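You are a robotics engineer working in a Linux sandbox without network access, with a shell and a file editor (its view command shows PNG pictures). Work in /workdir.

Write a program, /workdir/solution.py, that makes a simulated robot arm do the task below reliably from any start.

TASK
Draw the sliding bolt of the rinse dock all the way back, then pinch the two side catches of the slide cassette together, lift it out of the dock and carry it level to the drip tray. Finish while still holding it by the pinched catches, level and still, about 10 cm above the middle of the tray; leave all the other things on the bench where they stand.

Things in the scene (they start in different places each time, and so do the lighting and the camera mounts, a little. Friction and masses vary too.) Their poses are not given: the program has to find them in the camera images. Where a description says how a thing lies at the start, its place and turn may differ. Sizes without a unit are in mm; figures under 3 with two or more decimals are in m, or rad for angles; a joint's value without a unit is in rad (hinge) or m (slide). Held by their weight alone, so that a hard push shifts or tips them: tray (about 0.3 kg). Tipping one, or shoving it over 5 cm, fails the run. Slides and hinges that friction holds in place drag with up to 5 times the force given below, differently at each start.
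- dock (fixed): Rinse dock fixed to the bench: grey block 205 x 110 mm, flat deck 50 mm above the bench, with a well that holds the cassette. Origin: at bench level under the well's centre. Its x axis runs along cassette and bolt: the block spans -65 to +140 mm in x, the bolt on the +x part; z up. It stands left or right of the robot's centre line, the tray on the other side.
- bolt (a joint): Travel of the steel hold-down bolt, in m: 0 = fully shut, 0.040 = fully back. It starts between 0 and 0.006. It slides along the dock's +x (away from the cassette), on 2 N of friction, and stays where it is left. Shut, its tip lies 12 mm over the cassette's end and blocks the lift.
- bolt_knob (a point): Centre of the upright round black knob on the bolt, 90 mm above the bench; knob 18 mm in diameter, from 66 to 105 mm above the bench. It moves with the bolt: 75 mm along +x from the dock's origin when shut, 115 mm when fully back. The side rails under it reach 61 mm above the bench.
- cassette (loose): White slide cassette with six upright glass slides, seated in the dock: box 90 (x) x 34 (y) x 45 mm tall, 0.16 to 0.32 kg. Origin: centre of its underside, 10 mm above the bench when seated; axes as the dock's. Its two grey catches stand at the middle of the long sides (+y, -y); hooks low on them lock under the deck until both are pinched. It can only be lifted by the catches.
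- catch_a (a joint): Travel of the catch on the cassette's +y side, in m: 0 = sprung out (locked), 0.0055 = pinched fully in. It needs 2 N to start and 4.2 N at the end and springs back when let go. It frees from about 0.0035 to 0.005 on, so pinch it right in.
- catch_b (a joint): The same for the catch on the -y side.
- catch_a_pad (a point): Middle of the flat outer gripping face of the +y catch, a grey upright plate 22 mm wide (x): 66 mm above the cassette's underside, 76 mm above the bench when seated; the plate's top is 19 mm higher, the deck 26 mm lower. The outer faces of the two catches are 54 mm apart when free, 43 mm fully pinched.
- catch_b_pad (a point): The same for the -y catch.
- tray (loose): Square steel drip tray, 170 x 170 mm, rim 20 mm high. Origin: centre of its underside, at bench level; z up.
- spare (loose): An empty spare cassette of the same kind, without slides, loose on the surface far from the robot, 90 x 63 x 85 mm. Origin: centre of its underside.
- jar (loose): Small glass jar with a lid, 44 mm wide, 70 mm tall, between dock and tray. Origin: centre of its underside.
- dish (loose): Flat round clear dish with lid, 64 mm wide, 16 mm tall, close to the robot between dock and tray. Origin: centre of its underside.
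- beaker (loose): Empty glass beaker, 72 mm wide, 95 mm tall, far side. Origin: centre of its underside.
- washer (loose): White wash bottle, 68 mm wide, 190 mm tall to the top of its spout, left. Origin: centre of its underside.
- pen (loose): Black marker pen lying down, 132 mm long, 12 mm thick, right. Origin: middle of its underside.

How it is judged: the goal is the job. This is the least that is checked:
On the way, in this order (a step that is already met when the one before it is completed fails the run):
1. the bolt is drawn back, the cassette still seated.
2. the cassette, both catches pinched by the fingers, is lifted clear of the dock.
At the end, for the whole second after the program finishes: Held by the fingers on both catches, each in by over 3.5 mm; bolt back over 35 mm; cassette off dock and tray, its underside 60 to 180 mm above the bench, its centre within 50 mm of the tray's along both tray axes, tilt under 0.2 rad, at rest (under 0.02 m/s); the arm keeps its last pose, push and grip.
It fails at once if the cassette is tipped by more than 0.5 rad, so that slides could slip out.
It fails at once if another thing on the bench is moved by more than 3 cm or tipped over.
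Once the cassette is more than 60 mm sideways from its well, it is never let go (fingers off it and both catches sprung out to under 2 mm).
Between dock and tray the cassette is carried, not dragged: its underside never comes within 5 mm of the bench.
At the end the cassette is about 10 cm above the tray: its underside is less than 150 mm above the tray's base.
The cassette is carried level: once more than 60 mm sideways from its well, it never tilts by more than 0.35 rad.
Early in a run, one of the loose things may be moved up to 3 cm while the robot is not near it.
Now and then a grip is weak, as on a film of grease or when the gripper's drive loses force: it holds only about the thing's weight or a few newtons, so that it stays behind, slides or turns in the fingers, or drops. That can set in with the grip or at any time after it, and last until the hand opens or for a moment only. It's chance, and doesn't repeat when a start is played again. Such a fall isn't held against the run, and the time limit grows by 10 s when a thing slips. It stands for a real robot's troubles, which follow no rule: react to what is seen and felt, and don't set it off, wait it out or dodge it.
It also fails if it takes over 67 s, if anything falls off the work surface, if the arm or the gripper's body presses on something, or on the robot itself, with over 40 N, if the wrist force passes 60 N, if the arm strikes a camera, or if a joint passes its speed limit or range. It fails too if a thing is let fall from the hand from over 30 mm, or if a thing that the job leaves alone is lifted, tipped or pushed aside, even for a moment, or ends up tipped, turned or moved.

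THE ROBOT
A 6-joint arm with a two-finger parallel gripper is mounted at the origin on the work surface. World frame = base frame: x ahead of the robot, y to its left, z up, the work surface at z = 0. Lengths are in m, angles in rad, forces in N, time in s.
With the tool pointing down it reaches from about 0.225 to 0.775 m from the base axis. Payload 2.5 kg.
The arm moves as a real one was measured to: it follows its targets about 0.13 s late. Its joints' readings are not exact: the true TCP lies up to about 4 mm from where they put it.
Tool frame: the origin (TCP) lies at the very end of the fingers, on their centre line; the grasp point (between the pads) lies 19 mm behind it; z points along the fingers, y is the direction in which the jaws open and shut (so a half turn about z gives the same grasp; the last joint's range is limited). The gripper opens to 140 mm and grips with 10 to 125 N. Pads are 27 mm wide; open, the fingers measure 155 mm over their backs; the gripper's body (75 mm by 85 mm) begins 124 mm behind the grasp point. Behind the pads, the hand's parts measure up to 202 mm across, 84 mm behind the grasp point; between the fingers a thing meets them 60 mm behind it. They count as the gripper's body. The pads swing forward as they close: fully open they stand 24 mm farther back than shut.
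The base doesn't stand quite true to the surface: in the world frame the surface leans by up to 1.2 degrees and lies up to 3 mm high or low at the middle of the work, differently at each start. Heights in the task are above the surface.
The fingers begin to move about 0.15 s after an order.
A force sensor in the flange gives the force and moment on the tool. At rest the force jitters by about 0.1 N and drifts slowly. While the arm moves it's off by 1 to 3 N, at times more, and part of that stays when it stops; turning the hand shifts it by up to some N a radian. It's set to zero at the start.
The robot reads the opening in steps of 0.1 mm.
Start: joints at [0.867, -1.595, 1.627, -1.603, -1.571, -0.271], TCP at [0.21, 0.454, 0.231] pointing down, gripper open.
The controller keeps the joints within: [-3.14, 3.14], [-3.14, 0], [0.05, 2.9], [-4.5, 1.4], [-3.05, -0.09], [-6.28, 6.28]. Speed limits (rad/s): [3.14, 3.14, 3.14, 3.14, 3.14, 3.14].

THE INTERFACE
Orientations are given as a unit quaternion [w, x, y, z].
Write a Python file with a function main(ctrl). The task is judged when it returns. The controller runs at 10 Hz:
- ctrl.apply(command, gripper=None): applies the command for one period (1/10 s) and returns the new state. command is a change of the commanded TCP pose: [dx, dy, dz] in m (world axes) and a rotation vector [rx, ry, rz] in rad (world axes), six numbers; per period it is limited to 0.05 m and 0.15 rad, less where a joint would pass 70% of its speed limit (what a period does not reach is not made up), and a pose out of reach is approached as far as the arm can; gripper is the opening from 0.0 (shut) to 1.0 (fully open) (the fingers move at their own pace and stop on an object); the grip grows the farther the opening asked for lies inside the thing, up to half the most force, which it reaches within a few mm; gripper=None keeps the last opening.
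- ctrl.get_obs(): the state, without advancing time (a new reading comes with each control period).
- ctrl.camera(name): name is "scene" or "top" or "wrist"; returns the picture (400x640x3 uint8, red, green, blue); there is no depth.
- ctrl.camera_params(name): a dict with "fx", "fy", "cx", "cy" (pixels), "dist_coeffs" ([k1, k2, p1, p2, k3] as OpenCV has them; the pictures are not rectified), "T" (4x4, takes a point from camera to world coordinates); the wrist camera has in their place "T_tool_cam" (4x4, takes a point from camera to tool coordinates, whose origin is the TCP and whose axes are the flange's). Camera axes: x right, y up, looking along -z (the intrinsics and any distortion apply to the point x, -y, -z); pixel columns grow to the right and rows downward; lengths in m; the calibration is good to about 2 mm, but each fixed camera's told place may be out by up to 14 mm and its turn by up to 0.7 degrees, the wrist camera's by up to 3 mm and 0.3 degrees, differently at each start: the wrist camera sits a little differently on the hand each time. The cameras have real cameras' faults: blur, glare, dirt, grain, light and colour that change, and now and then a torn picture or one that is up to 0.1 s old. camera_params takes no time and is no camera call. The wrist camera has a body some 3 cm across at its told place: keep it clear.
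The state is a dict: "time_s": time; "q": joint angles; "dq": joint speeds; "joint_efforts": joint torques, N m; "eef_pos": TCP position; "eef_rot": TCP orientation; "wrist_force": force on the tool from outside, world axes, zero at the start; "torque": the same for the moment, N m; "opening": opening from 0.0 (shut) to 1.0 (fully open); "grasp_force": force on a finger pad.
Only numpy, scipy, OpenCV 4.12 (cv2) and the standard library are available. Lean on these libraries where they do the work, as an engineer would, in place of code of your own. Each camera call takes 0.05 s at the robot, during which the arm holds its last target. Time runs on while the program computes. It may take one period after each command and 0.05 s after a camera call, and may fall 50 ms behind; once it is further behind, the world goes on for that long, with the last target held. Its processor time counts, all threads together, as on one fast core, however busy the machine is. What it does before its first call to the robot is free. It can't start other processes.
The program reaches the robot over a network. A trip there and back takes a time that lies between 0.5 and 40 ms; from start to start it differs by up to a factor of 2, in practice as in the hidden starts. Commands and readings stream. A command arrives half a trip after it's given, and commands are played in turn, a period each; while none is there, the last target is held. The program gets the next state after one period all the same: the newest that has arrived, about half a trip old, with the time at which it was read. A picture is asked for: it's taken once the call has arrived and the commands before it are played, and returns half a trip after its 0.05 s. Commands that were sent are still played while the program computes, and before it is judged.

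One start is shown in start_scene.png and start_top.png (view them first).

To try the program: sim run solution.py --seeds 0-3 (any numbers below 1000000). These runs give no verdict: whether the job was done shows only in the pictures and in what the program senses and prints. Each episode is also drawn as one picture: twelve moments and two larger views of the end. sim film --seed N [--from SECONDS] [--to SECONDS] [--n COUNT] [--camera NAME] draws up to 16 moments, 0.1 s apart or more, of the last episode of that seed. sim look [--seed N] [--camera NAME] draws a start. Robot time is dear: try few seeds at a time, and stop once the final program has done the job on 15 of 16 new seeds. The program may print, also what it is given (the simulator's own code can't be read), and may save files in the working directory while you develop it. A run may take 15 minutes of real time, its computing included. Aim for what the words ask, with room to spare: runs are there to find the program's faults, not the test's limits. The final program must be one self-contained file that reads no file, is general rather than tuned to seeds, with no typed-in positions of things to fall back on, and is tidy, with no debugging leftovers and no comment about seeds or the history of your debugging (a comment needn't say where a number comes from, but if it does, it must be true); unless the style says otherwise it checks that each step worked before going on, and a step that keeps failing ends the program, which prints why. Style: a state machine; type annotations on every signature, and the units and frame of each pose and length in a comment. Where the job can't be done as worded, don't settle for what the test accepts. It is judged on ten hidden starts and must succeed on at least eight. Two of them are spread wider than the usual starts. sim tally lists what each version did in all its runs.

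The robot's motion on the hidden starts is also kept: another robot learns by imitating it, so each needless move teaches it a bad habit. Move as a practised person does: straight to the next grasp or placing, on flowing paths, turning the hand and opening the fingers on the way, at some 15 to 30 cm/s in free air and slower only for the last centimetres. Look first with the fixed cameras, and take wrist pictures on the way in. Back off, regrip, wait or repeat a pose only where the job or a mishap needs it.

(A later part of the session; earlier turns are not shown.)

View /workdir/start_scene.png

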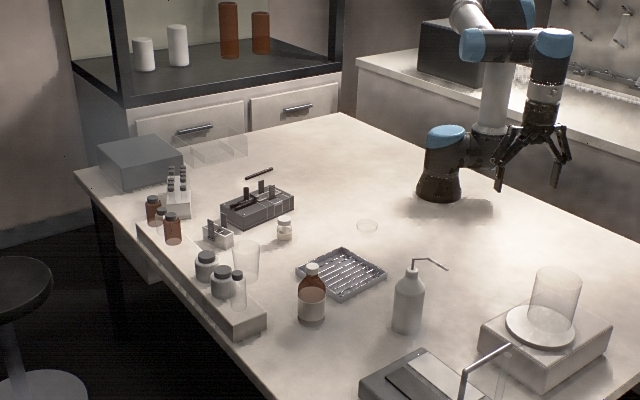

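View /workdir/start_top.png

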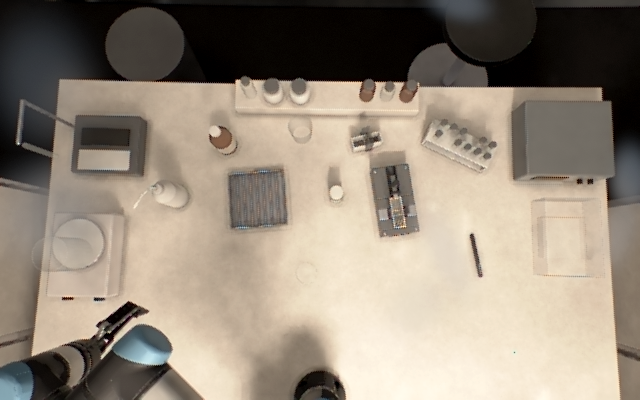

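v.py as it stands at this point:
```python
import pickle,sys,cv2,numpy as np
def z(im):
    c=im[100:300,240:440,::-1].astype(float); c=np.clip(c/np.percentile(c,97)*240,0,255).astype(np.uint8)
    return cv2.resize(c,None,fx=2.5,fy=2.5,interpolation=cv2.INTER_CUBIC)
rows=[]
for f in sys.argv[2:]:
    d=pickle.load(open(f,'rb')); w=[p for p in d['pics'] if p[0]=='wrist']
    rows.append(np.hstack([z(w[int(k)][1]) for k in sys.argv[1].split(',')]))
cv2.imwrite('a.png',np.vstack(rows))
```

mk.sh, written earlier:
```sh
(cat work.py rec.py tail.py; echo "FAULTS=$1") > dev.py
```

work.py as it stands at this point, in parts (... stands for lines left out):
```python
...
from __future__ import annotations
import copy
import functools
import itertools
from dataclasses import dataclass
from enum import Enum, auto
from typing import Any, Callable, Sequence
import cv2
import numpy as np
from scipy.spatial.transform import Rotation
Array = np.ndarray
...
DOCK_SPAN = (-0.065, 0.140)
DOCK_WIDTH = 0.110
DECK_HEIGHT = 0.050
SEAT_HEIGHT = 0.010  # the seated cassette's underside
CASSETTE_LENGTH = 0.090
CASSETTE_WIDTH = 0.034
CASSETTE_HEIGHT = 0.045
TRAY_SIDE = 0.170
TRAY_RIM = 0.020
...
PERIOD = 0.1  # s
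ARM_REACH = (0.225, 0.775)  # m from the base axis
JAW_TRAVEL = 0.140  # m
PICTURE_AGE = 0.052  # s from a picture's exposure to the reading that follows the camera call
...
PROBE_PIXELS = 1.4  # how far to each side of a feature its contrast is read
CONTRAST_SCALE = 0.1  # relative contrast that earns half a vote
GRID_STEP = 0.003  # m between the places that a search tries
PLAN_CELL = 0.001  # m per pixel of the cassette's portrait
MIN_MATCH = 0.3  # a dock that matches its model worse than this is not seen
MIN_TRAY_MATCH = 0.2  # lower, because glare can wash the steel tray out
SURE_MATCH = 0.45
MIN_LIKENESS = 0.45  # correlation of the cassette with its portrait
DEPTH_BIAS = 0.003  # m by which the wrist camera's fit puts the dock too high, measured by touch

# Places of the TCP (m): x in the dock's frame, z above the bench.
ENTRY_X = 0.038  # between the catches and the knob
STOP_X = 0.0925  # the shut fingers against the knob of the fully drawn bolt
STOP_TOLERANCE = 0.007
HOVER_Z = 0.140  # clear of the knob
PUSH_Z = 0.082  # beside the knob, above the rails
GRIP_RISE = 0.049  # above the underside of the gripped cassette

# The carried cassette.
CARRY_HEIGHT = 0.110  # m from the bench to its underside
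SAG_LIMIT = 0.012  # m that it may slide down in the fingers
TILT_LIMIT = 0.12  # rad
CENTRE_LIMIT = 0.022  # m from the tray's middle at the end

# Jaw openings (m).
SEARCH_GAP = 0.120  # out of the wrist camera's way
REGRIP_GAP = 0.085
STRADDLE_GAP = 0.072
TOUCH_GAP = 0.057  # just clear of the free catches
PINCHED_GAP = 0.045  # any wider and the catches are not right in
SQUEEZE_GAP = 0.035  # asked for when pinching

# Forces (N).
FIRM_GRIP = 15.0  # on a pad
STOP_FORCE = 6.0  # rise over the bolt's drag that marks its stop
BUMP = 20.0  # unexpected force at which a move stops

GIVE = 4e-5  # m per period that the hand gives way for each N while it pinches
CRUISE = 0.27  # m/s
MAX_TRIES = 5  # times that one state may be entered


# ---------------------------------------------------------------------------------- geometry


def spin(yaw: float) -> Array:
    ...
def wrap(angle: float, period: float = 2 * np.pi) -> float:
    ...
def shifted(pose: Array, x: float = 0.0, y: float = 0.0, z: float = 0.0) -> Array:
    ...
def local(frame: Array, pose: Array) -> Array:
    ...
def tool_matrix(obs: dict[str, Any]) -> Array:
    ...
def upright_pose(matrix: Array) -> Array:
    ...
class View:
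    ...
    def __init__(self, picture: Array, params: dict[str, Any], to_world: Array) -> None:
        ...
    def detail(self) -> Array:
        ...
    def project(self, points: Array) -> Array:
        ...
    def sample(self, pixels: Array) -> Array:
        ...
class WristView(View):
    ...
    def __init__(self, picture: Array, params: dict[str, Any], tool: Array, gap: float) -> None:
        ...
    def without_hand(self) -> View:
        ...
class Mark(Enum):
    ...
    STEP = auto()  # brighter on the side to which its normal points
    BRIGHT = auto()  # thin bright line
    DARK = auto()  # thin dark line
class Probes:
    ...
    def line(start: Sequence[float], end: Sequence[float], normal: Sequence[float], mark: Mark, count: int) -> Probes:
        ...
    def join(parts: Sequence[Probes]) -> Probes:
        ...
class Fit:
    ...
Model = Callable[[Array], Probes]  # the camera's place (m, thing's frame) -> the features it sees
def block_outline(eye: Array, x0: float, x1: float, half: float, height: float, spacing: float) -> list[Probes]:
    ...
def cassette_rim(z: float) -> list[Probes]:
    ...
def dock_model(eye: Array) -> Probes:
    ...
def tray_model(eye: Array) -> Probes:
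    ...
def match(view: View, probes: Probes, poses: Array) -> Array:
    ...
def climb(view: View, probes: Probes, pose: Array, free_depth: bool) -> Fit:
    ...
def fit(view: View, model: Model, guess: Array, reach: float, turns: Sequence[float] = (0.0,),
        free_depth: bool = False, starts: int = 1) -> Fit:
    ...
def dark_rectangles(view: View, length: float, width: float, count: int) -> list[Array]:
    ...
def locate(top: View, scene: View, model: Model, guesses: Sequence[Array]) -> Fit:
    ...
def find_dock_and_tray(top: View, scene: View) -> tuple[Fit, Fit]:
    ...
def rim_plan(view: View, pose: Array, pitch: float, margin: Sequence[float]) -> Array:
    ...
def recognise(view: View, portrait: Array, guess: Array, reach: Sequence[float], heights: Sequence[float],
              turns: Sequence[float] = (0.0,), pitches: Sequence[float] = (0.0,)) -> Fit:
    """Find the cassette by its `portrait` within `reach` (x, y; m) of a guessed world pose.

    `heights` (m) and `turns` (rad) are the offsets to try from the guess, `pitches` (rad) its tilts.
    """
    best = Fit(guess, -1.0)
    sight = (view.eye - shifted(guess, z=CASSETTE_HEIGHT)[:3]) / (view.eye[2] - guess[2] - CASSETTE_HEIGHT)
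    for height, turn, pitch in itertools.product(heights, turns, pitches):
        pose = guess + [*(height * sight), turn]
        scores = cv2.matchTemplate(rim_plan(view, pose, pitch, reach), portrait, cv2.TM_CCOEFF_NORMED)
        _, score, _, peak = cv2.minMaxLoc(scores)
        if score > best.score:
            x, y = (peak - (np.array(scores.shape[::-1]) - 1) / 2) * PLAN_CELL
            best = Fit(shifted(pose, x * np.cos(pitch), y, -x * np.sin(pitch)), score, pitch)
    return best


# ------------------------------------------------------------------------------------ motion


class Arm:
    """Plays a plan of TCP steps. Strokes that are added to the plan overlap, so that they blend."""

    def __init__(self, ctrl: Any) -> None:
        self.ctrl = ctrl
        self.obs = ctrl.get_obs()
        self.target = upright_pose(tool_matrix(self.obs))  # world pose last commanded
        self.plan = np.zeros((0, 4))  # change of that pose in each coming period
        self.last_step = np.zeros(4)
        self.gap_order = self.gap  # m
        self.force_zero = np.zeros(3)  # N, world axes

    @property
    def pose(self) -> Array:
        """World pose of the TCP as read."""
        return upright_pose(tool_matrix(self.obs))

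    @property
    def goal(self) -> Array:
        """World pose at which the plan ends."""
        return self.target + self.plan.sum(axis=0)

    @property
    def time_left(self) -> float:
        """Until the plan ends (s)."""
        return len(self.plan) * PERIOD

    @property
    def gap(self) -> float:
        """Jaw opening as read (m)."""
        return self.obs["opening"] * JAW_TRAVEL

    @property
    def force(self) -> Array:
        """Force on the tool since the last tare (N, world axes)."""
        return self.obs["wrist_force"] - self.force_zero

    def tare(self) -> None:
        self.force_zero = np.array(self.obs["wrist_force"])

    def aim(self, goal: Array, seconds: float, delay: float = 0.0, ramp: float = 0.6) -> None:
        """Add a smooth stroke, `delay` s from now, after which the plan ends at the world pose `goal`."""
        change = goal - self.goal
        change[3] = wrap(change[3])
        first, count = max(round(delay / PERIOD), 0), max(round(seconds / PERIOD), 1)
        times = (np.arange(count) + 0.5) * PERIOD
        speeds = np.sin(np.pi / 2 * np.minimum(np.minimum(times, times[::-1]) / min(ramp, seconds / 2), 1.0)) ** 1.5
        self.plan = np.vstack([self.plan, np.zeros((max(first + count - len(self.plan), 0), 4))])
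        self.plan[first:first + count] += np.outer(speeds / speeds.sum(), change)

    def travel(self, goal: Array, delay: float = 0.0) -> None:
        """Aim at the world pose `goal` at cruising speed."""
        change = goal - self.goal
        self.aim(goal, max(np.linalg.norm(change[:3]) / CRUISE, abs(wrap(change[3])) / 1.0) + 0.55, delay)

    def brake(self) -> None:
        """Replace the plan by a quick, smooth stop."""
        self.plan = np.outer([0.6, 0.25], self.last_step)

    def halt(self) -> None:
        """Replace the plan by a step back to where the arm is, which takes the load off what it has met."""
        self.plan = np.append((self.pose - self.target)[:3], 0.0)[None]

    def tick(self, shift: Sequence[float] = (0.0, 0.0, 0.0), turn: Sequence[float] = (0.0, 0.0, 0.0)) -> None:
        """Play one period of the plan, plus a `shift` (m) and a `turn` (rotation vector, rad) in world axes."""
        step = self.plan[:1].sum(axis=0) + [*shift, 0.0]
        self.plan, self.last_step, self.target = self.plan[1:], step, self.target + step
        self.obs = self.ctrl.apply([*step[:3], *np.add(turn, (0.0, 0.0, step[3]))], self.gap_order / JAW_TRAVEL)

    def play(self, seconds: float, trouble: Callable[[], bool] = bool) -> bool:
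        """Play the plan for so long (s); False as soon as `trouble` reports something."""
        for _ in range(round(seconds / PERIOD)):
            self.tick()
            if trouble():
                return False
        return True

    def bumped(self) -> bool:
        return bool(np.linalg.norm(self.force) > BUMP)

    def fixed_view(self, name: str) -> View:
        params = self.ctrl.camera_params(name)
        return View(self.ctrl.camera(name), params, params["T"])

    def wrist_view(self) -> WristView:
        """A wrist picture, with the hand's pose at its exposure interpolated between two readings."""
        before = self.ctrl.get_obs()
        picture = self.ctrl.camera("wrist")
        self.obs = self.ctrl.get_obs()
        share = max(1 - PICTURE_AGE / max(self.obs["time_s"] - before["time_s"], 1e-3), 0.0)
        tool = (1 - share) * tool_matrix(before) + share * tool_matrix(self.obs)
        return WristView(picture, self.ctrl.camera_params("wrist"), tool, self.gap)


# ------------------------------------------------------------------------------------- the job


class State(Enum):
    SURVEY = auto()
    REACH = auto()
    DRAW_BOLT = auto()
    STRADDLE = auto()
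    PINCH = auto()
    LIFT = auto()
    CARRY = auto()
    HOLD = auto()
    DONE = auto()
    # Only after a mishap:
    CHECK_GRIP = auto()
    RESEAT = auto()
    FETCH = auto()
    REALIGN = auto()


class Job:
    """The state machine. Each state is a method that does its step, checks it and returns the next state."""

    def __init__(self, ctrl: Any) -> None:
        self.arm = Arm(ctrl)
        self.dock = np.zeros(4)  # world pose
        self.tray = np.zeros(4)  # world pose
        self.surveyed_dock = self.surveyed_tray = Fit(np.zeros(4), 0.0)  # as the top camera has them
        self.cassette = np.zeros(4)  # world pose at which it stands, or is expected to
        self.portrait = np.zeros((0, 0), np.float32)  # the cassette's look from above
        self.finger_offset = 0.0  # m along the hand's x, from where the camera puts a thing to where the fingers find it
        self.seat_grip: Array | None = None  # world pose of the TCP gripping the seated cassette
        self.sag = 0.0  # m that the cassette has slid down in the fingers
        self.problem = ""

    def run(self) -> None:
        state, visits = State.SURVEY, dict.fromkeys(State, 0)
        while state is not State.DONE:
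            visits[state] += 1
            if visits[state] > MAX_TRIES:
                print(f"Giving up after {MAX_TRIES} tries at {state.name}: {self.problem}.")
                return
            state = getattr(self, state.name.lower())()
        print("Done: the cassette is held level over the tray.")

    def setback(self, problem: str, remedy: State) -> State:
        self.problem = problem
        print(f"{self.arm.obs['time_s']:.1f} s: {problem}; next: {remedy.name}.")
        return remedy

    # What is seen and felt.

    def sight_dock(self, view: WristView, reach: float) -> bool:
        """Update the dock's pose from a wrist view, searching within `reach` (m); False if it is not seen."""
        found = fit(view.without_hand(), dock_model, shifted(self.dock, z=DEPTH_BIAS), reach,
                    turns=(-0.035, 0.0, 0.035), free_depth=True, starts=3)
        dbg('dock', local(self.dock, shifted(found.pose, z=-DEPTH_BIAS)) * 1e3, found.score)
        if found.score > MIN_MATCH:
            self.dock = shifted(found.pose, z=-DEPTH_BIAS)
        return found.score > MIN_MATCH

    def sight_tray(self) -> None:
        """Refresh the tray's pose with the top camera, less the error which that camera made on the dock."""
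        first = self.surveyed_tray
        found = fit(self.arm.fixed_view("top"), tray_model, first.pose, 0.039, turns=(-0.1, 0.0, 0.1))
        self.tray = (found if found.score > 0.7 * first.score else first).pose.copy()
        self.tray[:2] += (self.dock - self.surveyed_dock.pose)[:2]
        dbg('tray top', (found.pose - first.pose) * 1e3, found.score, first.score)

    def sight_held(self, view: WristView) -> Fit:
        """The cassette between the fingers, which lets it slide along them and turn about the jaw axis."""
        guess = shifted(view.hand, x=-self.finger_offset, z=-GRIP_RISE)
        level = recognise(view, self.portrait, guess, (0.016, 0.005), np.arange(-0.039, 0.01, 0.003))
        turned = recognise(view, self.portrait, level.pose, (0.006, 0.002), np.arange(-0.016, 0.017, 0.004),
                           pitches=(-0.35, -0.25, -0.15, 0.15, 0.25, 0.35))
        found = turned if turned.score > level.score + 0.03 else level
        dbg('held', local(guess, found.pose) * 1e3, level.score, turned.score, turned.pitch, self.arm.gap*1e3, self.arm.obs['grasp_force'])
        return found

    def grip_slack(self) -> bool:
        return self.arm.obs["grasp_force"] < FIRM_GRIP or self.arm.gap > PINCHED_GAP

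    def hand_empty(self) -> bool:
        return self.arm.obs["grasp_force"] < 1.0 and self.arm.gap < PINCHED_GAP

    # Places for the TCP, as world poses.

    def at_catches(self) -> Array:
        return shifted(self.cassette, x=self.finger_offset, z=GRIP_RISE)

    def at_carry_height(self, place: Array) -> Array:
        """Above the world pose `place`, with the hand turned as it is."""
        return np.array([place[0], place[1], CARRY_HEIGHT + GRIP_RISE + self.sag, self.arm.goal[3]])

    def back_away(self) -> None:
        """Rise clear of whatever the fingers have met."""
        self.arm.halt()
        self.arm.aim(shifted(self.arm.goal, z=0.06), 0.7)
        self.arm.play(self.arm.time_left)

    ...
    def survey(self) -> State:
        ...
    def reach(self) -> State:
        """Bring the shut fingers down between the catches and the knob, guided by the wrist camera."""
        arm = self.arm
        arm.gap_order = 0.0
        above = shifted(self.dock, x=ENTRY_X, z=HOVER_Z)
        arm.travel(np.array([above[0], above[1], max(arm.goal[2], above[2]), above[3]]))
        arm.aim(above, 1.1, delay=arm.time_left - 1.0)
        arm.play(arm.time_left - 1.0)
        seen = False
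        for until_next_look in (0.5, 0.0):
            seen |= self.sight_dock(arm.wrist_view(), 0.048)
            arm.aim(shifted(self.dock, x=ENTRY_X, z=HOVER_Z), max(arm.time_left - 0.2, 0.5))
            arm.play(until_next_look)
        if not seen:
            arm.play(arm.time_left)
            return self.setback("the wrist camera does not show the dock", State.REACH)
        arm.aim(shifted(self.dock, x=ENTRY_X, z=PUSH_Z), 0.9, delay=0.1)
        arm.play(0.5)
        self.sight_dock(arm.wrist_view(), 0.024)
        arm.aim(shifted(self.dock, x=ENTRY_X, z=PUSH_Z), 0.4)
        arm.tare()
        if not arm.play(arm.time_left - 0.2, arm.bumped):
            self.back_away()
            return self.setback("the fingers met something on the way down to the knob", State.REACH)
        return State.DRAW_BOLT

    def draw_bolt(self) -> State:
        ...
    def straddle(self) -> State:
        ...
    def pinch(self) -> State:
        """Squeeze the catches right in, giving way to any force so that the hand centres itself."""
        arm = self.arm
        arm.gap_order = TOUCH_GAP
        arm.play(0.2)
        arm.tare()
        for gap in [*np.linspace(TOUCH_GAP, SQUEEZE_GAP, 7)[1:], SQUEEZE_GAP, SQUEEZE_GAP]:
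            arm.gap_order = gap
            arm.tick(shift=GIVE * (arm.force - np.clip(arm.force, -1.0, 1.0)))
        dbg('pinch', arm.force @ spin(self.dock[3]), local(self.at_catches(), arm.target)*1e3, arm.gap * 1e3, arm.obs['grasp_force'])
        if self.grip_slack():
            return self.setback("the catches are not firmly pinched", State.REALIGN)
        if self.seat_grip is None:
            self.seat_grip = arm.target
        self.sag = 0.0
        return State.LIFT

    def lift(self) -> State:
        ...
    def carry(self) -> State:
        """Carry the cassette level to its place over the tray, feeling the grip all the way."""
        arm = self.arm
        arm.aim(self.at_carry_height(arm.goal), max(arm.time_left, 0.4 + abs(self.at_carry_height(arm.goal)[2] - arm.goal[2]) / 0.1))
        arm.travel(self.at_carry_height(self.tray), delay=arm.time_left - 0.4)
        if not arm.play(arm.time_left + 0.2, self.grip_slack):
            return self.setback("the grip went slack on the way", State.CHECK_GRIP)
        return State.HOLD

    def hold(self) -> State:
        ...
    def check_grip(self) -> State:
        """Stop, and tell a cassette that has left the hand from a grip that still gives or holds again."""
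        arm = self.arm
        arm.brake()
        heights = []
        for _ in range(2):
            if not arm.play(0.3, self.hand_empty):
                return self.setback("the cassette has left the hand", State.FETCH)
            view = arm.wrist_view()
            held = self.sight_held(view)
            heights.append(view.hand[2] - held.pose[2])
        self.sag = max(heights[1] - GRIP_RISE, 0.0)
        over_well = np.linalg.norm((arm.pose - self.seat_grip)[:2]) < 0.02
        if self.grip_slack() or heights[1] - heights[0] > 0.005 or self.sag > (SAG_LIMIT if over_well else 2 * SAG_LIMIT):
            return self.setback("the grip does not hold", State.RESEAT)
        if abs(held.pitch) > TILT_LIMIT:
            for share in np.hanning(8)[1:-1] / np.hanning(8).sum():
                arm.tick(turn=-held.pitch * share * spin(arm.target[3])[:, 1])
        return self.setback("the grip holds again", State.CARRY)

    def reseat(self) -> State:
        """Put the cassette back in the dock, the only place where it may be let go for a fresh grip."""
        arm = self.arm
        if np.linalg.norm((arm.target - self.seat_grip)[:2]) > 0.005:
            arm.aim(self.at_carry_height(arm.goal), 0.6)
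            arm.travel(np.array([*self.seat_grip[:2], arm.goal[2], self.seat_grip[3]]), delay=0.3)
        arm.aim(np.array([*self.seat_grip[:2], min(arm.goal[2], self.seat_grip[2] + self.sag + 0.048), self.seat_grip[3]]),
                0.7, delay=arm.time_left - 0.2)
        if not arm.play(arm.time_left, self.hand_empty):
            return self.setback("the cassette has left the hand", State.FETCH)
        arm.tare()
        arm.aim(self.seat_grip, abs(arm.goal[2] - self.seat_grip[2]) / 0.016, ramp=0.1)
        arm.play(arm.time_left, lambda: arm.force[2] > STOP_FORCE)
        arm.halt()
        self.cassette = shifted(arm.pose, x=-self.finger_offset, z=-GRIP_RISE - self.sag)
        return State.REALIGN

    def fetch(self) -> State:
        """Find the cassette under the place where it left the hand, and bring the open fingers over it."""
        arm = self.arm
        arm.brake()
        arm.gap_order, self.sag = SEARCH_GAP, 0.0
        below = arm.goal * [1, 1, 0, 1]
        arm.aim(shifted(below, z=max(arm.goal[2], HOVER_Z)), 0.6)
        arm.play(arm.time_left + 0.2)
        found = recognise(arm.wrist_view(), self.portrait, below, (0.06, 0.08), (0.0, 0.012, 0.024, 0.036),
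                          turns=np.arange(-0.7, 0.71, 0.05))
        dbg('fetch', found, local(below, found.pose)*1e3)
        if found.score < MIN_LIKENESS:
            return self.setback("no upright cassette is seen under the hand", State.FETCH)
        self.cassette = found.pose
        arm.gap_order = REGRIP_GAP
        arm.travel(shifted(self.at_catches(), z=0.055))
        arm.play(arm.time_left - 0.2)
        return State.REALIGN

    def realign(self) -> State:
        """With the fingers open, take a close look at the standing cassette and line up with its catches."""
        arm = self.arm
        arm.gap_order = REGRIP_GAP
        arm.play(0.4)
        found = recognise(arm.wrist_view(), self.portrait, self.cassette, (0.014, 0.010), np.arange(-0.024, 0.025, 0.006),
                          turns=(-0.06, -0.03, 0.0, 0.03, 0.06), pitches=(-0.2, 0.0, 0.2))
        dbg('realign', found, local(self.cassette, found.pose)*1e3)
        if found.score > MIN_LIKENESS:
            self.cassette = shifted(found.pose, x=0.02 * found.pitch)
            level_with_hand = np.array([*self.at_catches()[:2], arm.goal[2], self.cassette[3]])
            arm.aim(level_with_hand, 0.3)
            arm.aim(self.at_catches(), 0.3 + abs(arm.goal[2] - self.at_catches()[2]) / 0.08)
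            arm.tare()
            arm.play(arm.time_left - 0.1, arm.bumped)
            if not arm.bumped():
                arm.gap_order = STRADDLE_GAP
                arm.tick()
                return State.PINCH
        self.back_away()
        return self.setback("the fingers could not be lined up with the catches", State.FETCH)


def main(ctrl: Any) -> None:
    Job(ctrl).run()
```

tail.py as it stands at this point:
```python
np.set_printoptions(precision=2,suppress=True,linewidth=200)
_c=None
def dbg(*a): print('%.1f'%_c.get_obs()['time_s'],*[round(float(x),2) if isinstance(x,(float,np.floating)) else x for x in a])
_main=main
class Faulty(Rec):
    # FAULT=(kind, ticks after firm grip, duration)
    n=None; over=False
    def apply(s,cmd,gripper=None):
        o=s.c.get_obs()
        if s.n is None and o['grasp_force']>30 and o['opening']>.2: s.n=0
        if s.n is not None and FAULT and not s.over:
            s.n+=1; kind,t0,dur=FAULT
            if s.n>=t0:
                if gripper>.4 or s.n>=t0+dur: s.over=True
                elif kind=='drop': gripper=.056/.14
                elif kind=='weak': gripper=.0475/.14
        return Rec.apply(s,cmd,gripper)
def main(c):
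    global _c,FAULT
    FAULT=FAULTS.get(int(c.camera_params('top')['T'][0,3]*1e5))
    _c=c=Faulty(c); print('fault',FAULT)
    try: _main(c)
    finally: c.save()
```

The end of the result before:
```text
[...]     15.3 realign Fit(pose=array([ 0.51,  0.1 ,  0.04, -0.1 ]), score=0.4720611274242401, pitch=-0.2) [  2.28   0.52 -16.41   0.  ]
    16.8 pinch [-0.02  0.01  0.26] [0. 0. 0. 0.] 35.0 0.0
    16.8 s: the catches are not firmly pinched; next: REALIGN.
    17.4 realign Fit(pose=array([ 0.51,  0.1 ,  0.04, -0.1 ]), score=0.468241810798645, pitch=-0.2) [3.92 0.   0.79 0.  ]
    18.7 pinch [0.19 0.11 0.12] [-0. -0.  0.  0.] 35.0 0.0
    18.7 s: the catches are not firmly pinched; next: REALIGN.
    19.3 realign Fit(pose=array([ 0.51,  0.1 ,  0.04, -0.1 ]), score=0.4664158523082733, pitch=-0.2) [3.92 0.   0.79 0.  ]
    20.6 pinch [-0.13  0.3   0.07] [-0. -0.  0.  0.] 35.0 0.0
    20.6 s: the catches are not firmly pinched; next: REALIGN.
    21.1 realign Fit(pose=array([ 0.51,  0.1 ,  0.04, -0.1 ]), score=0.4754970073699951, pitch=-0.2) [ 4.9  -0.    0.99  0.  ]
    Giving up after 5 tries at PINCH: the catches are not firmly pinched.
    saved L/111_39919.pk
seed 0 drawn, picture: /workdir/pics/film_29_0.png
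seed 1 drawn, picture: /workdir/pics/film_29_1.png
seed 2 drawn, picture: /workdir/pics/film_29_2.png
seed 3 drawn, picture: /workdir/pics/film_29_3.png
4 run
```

```bash
cd /workdir; python3 v.py 5,6,7,8 L/112* L/110* L/111*;  sim film --seed 2 --from 8 --to 15 --n 16 --camera wrist
```

View /workdir/a.png

View /workdir/pics/part_2_0.png

```text
picture: /workdir/pics/part_1_2.png
```

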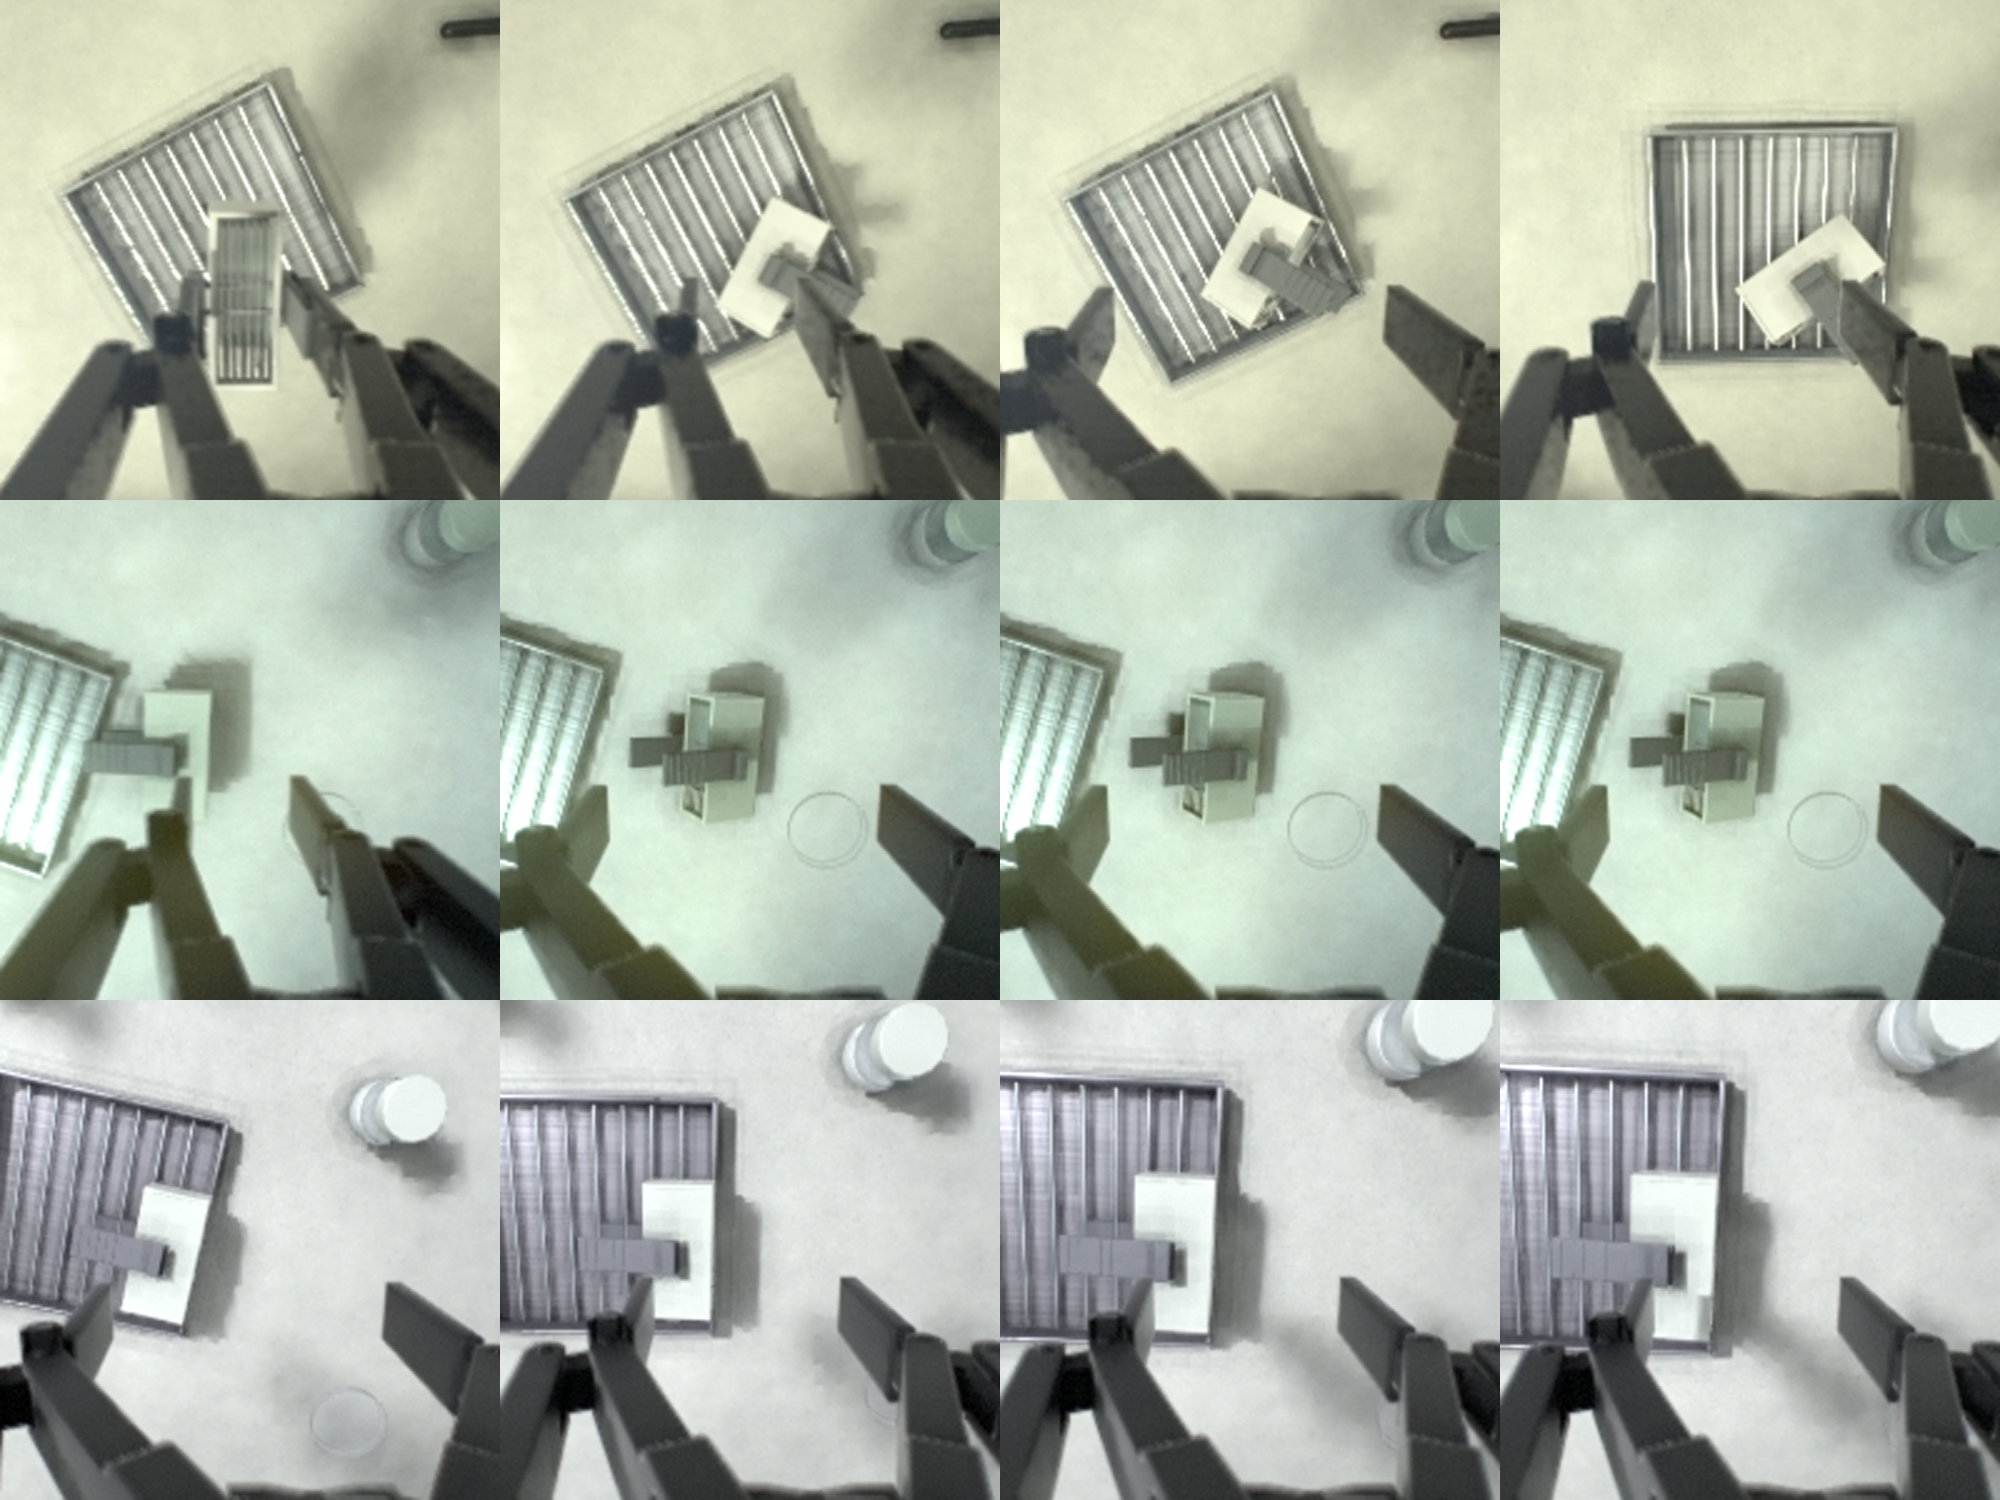

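```text
The path /workdir/pics/part_2_0.png does not exist. Please provide a valid path.
```

View /workdir/pics/part_1_2.png

```bash
cd /workdir; ls L; sim film --seed 2 --from 8 --to 15 --n 12 --camera scene
```

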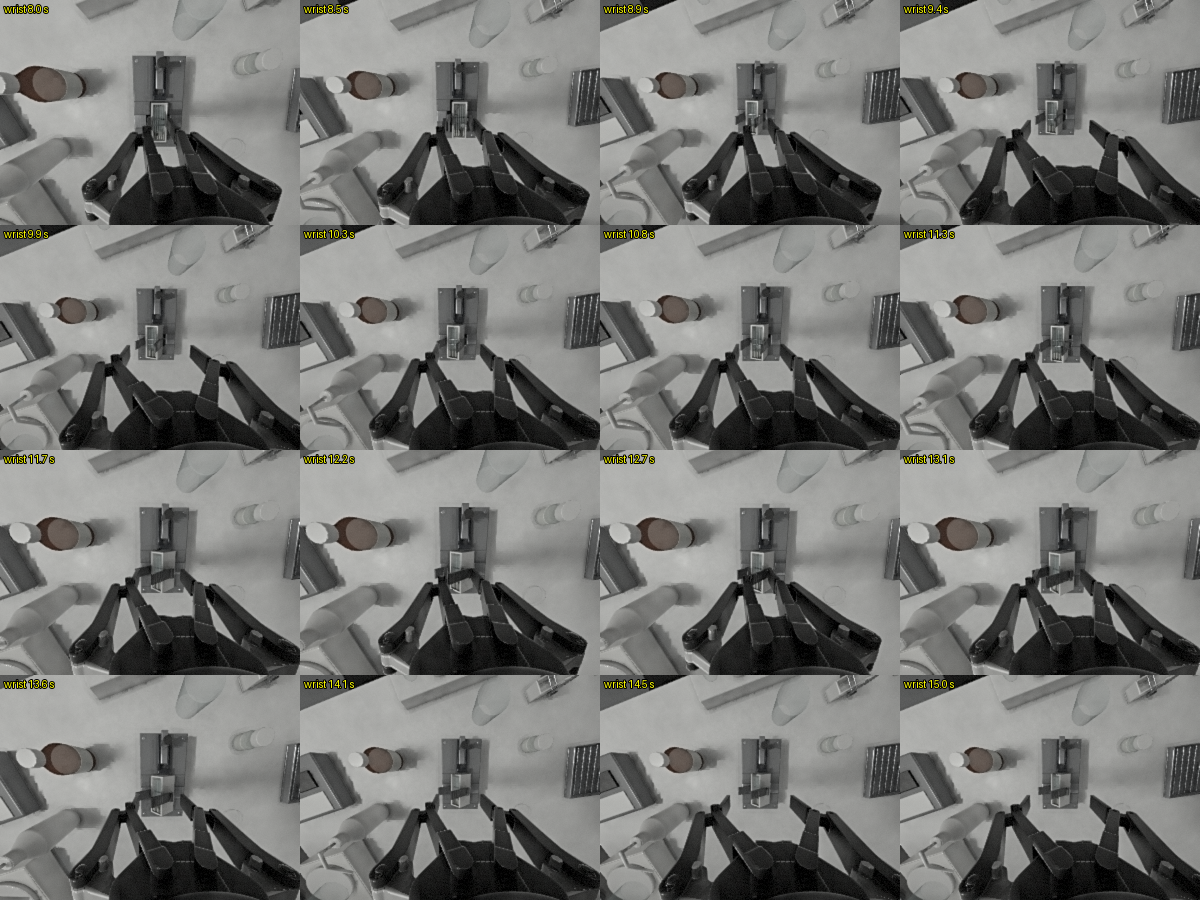

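```text
100_42116.pk
101_41378.pk
102_39919.pk
103_40740.pk
104_40790.pk
105_41055.pk
106_39919.pk
107_40740.pk
108_41378.pk
109_42116.pk
110_41378.pk
111_39919.pk
112_42116.pk
picture: /workdir/pics/part_2_2.png
```

```bash
cd /workdir; python3 - <<'E'
s=open('work.py').read()
a=s.index("    def fetch"); b=s.index("def main")
s=s[:a]+'''    def fetch(self) -> State:
        """Find the cassette under the place where it left the hand, and bring the open fingers over it."""
        arm = self.arm
        arm.brake()
        arm.gap_order, self.sag = REGRIP_GAP, 0.0
        if self.near_well(arm.goal):  # seated, or perched on its hooks
            guess, reach = shifted(self.dock, z=SEAT_HEIGHT), (0.012, 0.016)
            heights, turns = np.arange(0.0, 0.041, 0.005), (0.0,)
        else:  # on the bench or in the tray
            guess, reach = arm.goal * [1, 1, 0, 1], (0.06, 0.08)
            heights, turns = (0.0, 0.008), np.arange(-0.7, 0.71, 0.04)
        arm.aim(np.array([*guess[:2], max(arm.goal[2], HOVER_Z), guess[3]]), 0.6)
        arm.play(arm.time_left + 0.1)
        found = recognise(arm.wrist_view(), self.portrait, guess, reach, heights, turns)
        dbg('fetch', found, local(guess, found.pose)*1e3)
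        if found.score < MIN_LIKENESS:
            return self.setback("no upright cassette is seen under the hand", State.FETCH)
        self.cassette = found.pose
        arm.travel(shifted(self.at_catches(), z=0.045))
        arm.play(arm.time_left - 0.3)
        return State.REALIGN

    def realign(self) -> State:
        """With the fingers open, take a close look at the standing cassette and line up with its catches."""
        arm = self.arm
        arm.gap_order = REGRIP_GAP
        arm.play(0.4)
        found = recognise(arm.wrist_view(), self.portrait, self.cassette, (0.014, 0.016), np.arange(-0.024, 0.025, 0.004),
                          turns=(-0.06, -0.03, 0.0, 0.03, 0.06))
        dbg('realign', found, local(self.cassette, found.pose)*1e3)
        if found.score > MIN_LIKENESS:
            self.cassette = found.pose
            if self.near_well(found.pose):  # one that leans in the well is stood up by the closing fingers
                self.cassette = shifted(self.dock, z=max(found.pose[2] - self.dock[2], SEAT_HEIGHT))
            grip = self.at_catches()
            arm.tare()
            arm.aim(np.array([*grip[:2], arm.goal[2], grip[3]]), 0.3)
            arm.aim(grip, 0.3 + abs(arm.goal[2] - grip[2]) / 0.035, ramp=0.3)
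            if arm.play(arm.time_left, lambda: arm.force[2] > STOP_FORCE):
                for arm.gap_order in np.linspace(REGRIP_GAP, TOUCH_GAP, 7)[1:]:
                    arm.tick()
                return State.PINCH
        self.back_away()
        return self.setback("the fingers could not be lined up with the catches", State.FETCH)


'''+s[b:]
s=s.replace('''                for arm.gap_order in np.linspace(REGRIP_GAP, TOUCH_GAP, 7)[1:]:
''','''                for gap in np.linspace(REGRIP_GAP, TOUCH_GAP, 7)[1:]:
                    arm.gap_order = gap
''')
s=s.replace("SEARCH_GAP = 0.120  # out of the wrist camera's way\nREGRIP_GAP = 0.085","REGRIP_GAP = 0.105  # clear of a leaning cassette, and out of the wrist camera's way")
s=s.replace("MIN_LIKENESS = 0.45","MIN_LIKENESS = 0.5").replace("MAX_TRIES = 5","MAX_TRIES = 4")
s=s.replace('''    # Places for the TCP''','''    def near_well(self, pose: Array) -> bool:
        """Whether the world pose is over the dock's well."""
        return bool(np.linalg.norm((pose - self.dock)[:2]) < 0.03)

    # Places for the TCP''')
s=s.replace('''        over_well = np.linalg.norm((arm.pose - self.seat_grip)[:2]) < 0.02
        if self.grip_slack() or heights[1] - heights[0] > 0.005 or self.sag > (SAG_LIMIT if over_well else 2 * SAG_LIMIT):''','''        still_sliding = heights[1] - heights[0] > 0.005
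        if self.grip_slack() or still_sliding or self.sag > (SAG_LIMIT if self.near_well(arm.pose) else MAX_SAG):''')
s=s.replace("SAG_LIMIT = 0.012  # m that it may slide down in the fingers","SAG_LIMIT = 0.012  # m of sliding down in the fingers that counts as a slip\nMAX_SAG = 0.028  # m of it that still leaves enough of the catches between the pads")
s=s.replace('''        arm.tare()
        for gap in [*''','''        arm.tare()
        arm.aim(shifted(arm.goal, z=0.0015), 0.5, delay=0.2)  # the pads swing forward as they close
        for gap in [*''')
s=s.replace('''        arm.aim(self.at_carry_height(arm.goal), max(arm.time_left, 0.4 + abs(self.at_carry_height(arm.goal)[2] - arm.goal[2]) / 0.1))
''','''        self.rise()
''').replace("            arm.aim(self.at_carry_height(arm.goal), 0.6)\n","            self.rise()\n").replace("self.seat_grip[3]]), delay=0.3)","self.seat_grip[3]]), delay=arm.time_left - 0.4)")
s=s.replace('''    def back_away''','''    def rise(self) -> None:
        """Add to the plan whatever it lacks of the carrying height."""
        raised = self.at_carry_height(self.arm.goal)
        self.arm.aim(raised, 0.4 + abs(raised[2] - self.arm.goal[2]) / 0.1)

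    def back_away''')
open('work.py','w').write(s)
s=open('tail.py').read()
s=s.replace("def main(c):","""_hold=Job.hold
def hold(self):
    global FAULT
    if FAULT and FAULT[0] in('place','pitch'):
        arm=self.arm; up=arm.goal.copy(); F=FAULT; FAULT=None
        if F[0]=='pitch':
            for i in range(5): arm.tick(turn=F[3]/5*spin(up[3])[:,1])
            arm.play(.3); return _hold(self)
        p=up.copy(); p[:2]+=F[3]; up=p.copy(); arm.travel(p); arm.play(arm.time_left); p[2]=.072; arm.travel(p); arm.play(arm.time_left+.2); arm.tare()
        p[2]=.04; arm.aim(p,3,ramp=.1); arm.play(3,lambda:arm.force[2]>4); arm.halt(); print('placed at',arm.pose[2]-GRIP_RISE); arm.gap_order=.07; arm.play(.4)
        arm.travel(np.array([*arm.goal[:2],up[2],up[3]])); arm.play(arm.time_left); arm.gap_order=.035; arm.travel(up+[.01,.025,0,.2]); arm.play(arm.time_left)
    return _hold(self)
Job.hold=hold
def main(c):""").replace("kind,t0,dur=FAULT","kind,t0,dur=FAULT[:3]")
open('tail.py','w').write(s)
E
sh mk.sh "{42116:('place',999,4,(0,0)),41378:('place',999,3,(.14,-.12)),40740:('drop',9,5),39919:('drop',3,9),41055:('pitch',999,1,.27),40790:('drop',7,6)}"; sim run dev.py --seeds 0-5 | grep -v ' dock \|survey'
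```

```text
seed 0: ran (25.47 s, 0.67 s of it while the program computed)
  peaks (forces smoothed over 0.04 s; joint_speed as a share of its limit): {'wrist_N': 26.92, 'joint_speed': 0.19}
  printed:
    fault ('place', 999, 4, (0, 0))
    5.1 bolt 2.38 [ 8.3   8.21  7.69  7.96  7.44  8.65  7.99  8.16  8.66  8.3   8.27  8.44 18.96]
    6.2 tray top [  4.2 -26.2   0.  -16. ] 0.62 0.62
    7.2 pinch [ 0.29  1.92 -1.75] [-0.15 -0.04  2.96  0.  ] 36.59 43.03
    8.3 held [ 1.99 -0.75  3.    0.  ] 0.66 0.67 0.15 36.59 43.01
    placed at 0.004950294871727344
    16.7 held [  7.12  -3.98 -24.     0.  ] 0.19 0.2 0.35 35.0 0.0
    16.7 tray [ -1.66 -15.56 -86.03 292.29] 0.68
    16.8 s: the cassette is not held as it was; next: CHECK_GRIP.
    16.9 s: the cassette has left the hand; next: FETCH.
    17.8 fetch Fit(pose=array([ 0.4 , -0.21,  0.  , -0.36]), score=0.7274561524391174, pitch=0.0) [  -8.14  -27.99    0.   -180.  ]
    18.9 realign Fit(pose=array([ 0.4 , -0.21,  0.  , -0.36]), score=0.8102683424949646, pitch=0.0) [1.09 0.29 4.   0.  ]
    21.9 pinch [-0.77  0.02 -1.41] [-0.05  0.02  2.98  0.  ] 36.59 42.35
    23.0 held [-0.99 -1.25 -3.    0.  ] 0.63 0.61 0.15 36.59 42.31
    24.0 held [-0.99 -1.25 -3.    0.  ] 0.61 0.59 0.15 36.59 42.29
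    24.1 tray [  13.67    3.25 -106.85  454.84] 0.64
    Done: the cassette is held level over the tray.
    saved L/115_42116.pk
seed 1: ran (28.22 s, 0.62 s of it while the program computed)
  peaks (forces smoothed over 0.04 s; joint_speed as a share of its limit): {'wrist_N': 15.81, 'joint_speed': 0.21}
  printed:
    fault ('place', 999, 3, (0.14, -0.12))
    6.1 bolt 1.64 [ 5.69  5.58  5.03  4.24  5.13  5.35  4.78  5.11  5.28  5.51  6.33 12.64]
    7.1 tray top [ 30.8 -10.4   0.  -40. ] 0.72 0.66
    8.2 pinch [ 1.51 -0.18  0.78] [ 0.01 -0.    2.26  0.  ] 36.59 43.55
    9.3 held [ -1.56   1.17 -11.15   0.  ] 0.68 0.71 0.15 36.59 43.14
    placed at 0.0009049908012616487
    18.8 held [ -8.7   -3.97 -36.     0.  ] 0.22 0.24 -0.25 35.0 0.0
    18.8 tray [-149.76  109.86  -74.02 -560.86] 0.62
    18.9 s: the cassette is not held as it was; next: CHECK_GRIP.
    19.0 s: the cassette has left the hand; next: FETCH.
    19.9 fetch Fit(pose=array([0.54, 0.15, 0.  , 0.34]), score=0.7124459743499756, pitch=0.0) [ -23.66  -14.18    0.   -220.  ]
    20.9 realign Fit(pose=array([0.54, 0.15, 0.  , 0.37]), score=0.74432772397995, pitch=0.0) [ 1.    0.03  0.   30.  ]
    24.1 pinch [ 0.58 -0.36  0.24] [-0.    0.04  2.12  0.  ] 36.59 42.9
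    25.2 held [-0.98  1.75 -3.    0.  ] 0.7 0.69 0.15 36.59 42.39
    26.7 held [-0.98  1.75 -3.    0.  ] 0.7 0.7 0.15 36.59 42.37
    26.8 tray [  -0.38    5.51 -106.86 -385.13] 0.67
    Done: the cassette is held level over the tray.
    saved L/116_41378.pk
seed 2: ran (15.85 s, 0.38 s of it while the program computed)
  peaks (forces smoothed over 0.04 s; joint_speed as a share of its limit): {'wrist_N': 17.33, 'joint_speed': 0.16}
  printed:
    fault ('drop', 9, 5)
    5.2 bolt 2.08 [ 3.61  5.95  2.68  3.08  3.77  4.05  3.76  3.2   2.73  3.63  3.51 11.03]
    6.3 tray top [ 15.4  10.8   0.  -24. ] 0.76 0.78
    7.3 pinch [-1.38  1.71 -1.46] [-0.25 -0.02  2.85  0.  ] 36.59 43.43
    8.3 s: the grip went slack in the lift; next: CHECK_GRIP.
    8.7 held [ 8.7   7.45 20.85  0.  ] 0.34 0.42 -0.15 55.97 0.0
    8.8 s: the cassette has left the hand; next: FETCH.
    9.6 fetch Fit(pose=array([ 0.59,  0.22,  0.04, -0.32]), score=0.6228541731834412, pitch=0.0) [-1.1  13.53 25.    0.  ]
    10.4 realign Fit(pose=array([ 0.59,  0.22,  0.04, -0.32]), score=0.622248113155365, pitch=0.0) [0. 0. 0. 0.]
    12.2 s: the fingers could not be lined up with the catches; next: FETCH.
    13.0 fetch Fit(pose=array([ 0.59,  0.21,  0.01, -0.32]), score=0.4201979637145996, pitch=0.0) [-2. 10.  0.  0.]
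    13.0 s: no upright cassette is seen under the hand; next: FETCH.
    13.8 fetch Fit(pose=array([ 0.59,  0.21,  0.01, -0.32]), score=0.41779547929763794, pitch=0.0) [-2. 10.  0.  0.]
    13.8 s: no upright cassette is seen under the hand; next: FETCH.
    14.5 fetch Fit(pose=array([ 0.59,  0.21,  0.01, -0.32]), score=0.41699668765068054, pitch=0.0) [-2. 10.  0.  0.]
    14.5 s: no upright cassette is seen under the hand; next: FETCH.
    Giving up after 4 tries at FETCH: no upright cassette is seen under the hand.
    saved L/113_40740.pk
seed 3: ran (17.88 s, 0.51 s of it while the program computed)
  peaks (forces smoothed over 0.04 s; joint_speed as a share of its limit): {'wrist_N': 47.66, 'joint_speed': 0.24}
  printed:
    fault ('drop', 3, 9)
    5.8 bolt -1.75 [3.52 3.19 3.83 3.45 3.69 3.5  3.36 3.45 9.9 ]
    6.9 tray top [21.  -7.4  0.   0. ] 0.59 0.54
    8.0 pinch [ 0.22  0.3  -1.78] [-0.1   0.03  2.66  0.  ] 36.59 42.08
    8.4 s: the grip went slack in the lift; next: CHECK_GRIP.
    8.8 held [  0.28  -0.99 -12.     0.  ] 0.84 0.85 0.15 55.97 0.0
    9.2 held [  0.28  -0.99 -12.     0.  ] 0.85 0.84 0.15 55.97 0.0
    9.2 s: the grip does not hold; next: RESEAT.
    10.6 realign Fit(pose=array([ 0.48, -0.23,  0.01,  0.07]), score=0.855675458908081, pitch=0.0) [0. 1. 0. 0.]
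    12.8 pinch [-0.07 -0.28 -1.31] [-0.04  0.03  2.7   0.  ] 36.48 41.37
    13.9 held [-0.87 -0.49 -6.    0.  ] 0.65 0.66 0.15 36.48 41.27
    16.4 held [ 0.07 -1.25 -3.    0.  ] 0.61 0.6 -0.25 36.48 41.25
    16.5 tray [  -0.27    3.58 -106.7  -201.4 ] 0.72
    Done: the cassette is held level over the tray.
    saved L/114_39919.pk
seed 4: ran (13.28 s, 0.44 s of it while the program computed)
  peaks (forces smoothed over 0.04 s; joint_speed as a share of its limit): {'wrist_N': 25.13, 'joint_speed': 0.22}
  printed:
    fault ('pitch', 999, 1, 0.27)
    4.9 bolt 1.05 [ 6.01  5.86  5.31  5.7   5.64  5.1   5.18  5.59  5.69  5.3   8.86 17.31]
    6.0 tray top [18. -9.  0.  4.] 0.75 0.75
    7.0 pinch [-0.05 -0.37 -0.5 ] [-0.13 -0.04  2.56  0.  ] 36.71 44.87
    8.1 held [ 0.03 -1.25 -3.    0.  ] 0.66 0.67 0.15 36.59 44.71
    11.8 held [ 5.85 -1.16  9.    0.  ] 0.36 0.39 0.25 36.59 44.7
    11.9 tray [ -13.23   -1.77 -118.74  199.93] 0.63
    Done: the cassette is held level over the tray.
    saved L/117_41055.pk
seed 5: stopped at 12.89 s: the force at the wrist passed 60 N (12.89 s, 0.36 s of it while the program computed)
  peaks (forces smoothed over 0.04 s; joint_speed as a share of its limit): {'wrist_N': 61.18, 'joint_speed': 0.22}
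  printed:
    fault ('drop', 7, 6)
    6.0 bolt -2.8 [ 8.06  8.47  8.28  8.08  7.72  8.93  8.03 12.16 22.89]
    7.0 tray top [-26.2  11.6   0.  -12. ] 0.73 0.76
    8.1 pinch [ 0.95  1.57 -0.01] [-0.04  0.14  2.86  0.  ] 36.59 44.13
    8.9 s: the grip went slack in the lift; next: CHECK_GRIP.
    9.3 held [ -0.9   -0.22 -39.     0.  ] 0.85 0.83 0.15 55.97 0.0
    9.8 held [ -2.04  -4.23 -51.15   0.  ] 0.57 0.63 0.15 35.0 1.15
    9.7 s: the grip does not hold; next: RESEAT.
seed 0 drawn, picture: /workdir/pics/film_35_0.png
seed 1 drawn, picture: /workdir/pics/film_35_1.png
seed 2 drawn, picture: /workdir/pics/film_35_2.png
seed 3 drawn, picture: /workdir/pics/film_35_3.png
seed 4 drawn, picture: /workdir/pics/film_35_4.png
seed 5 drawn, picture: /workdir/pics/film_35_5.png
6 run
```

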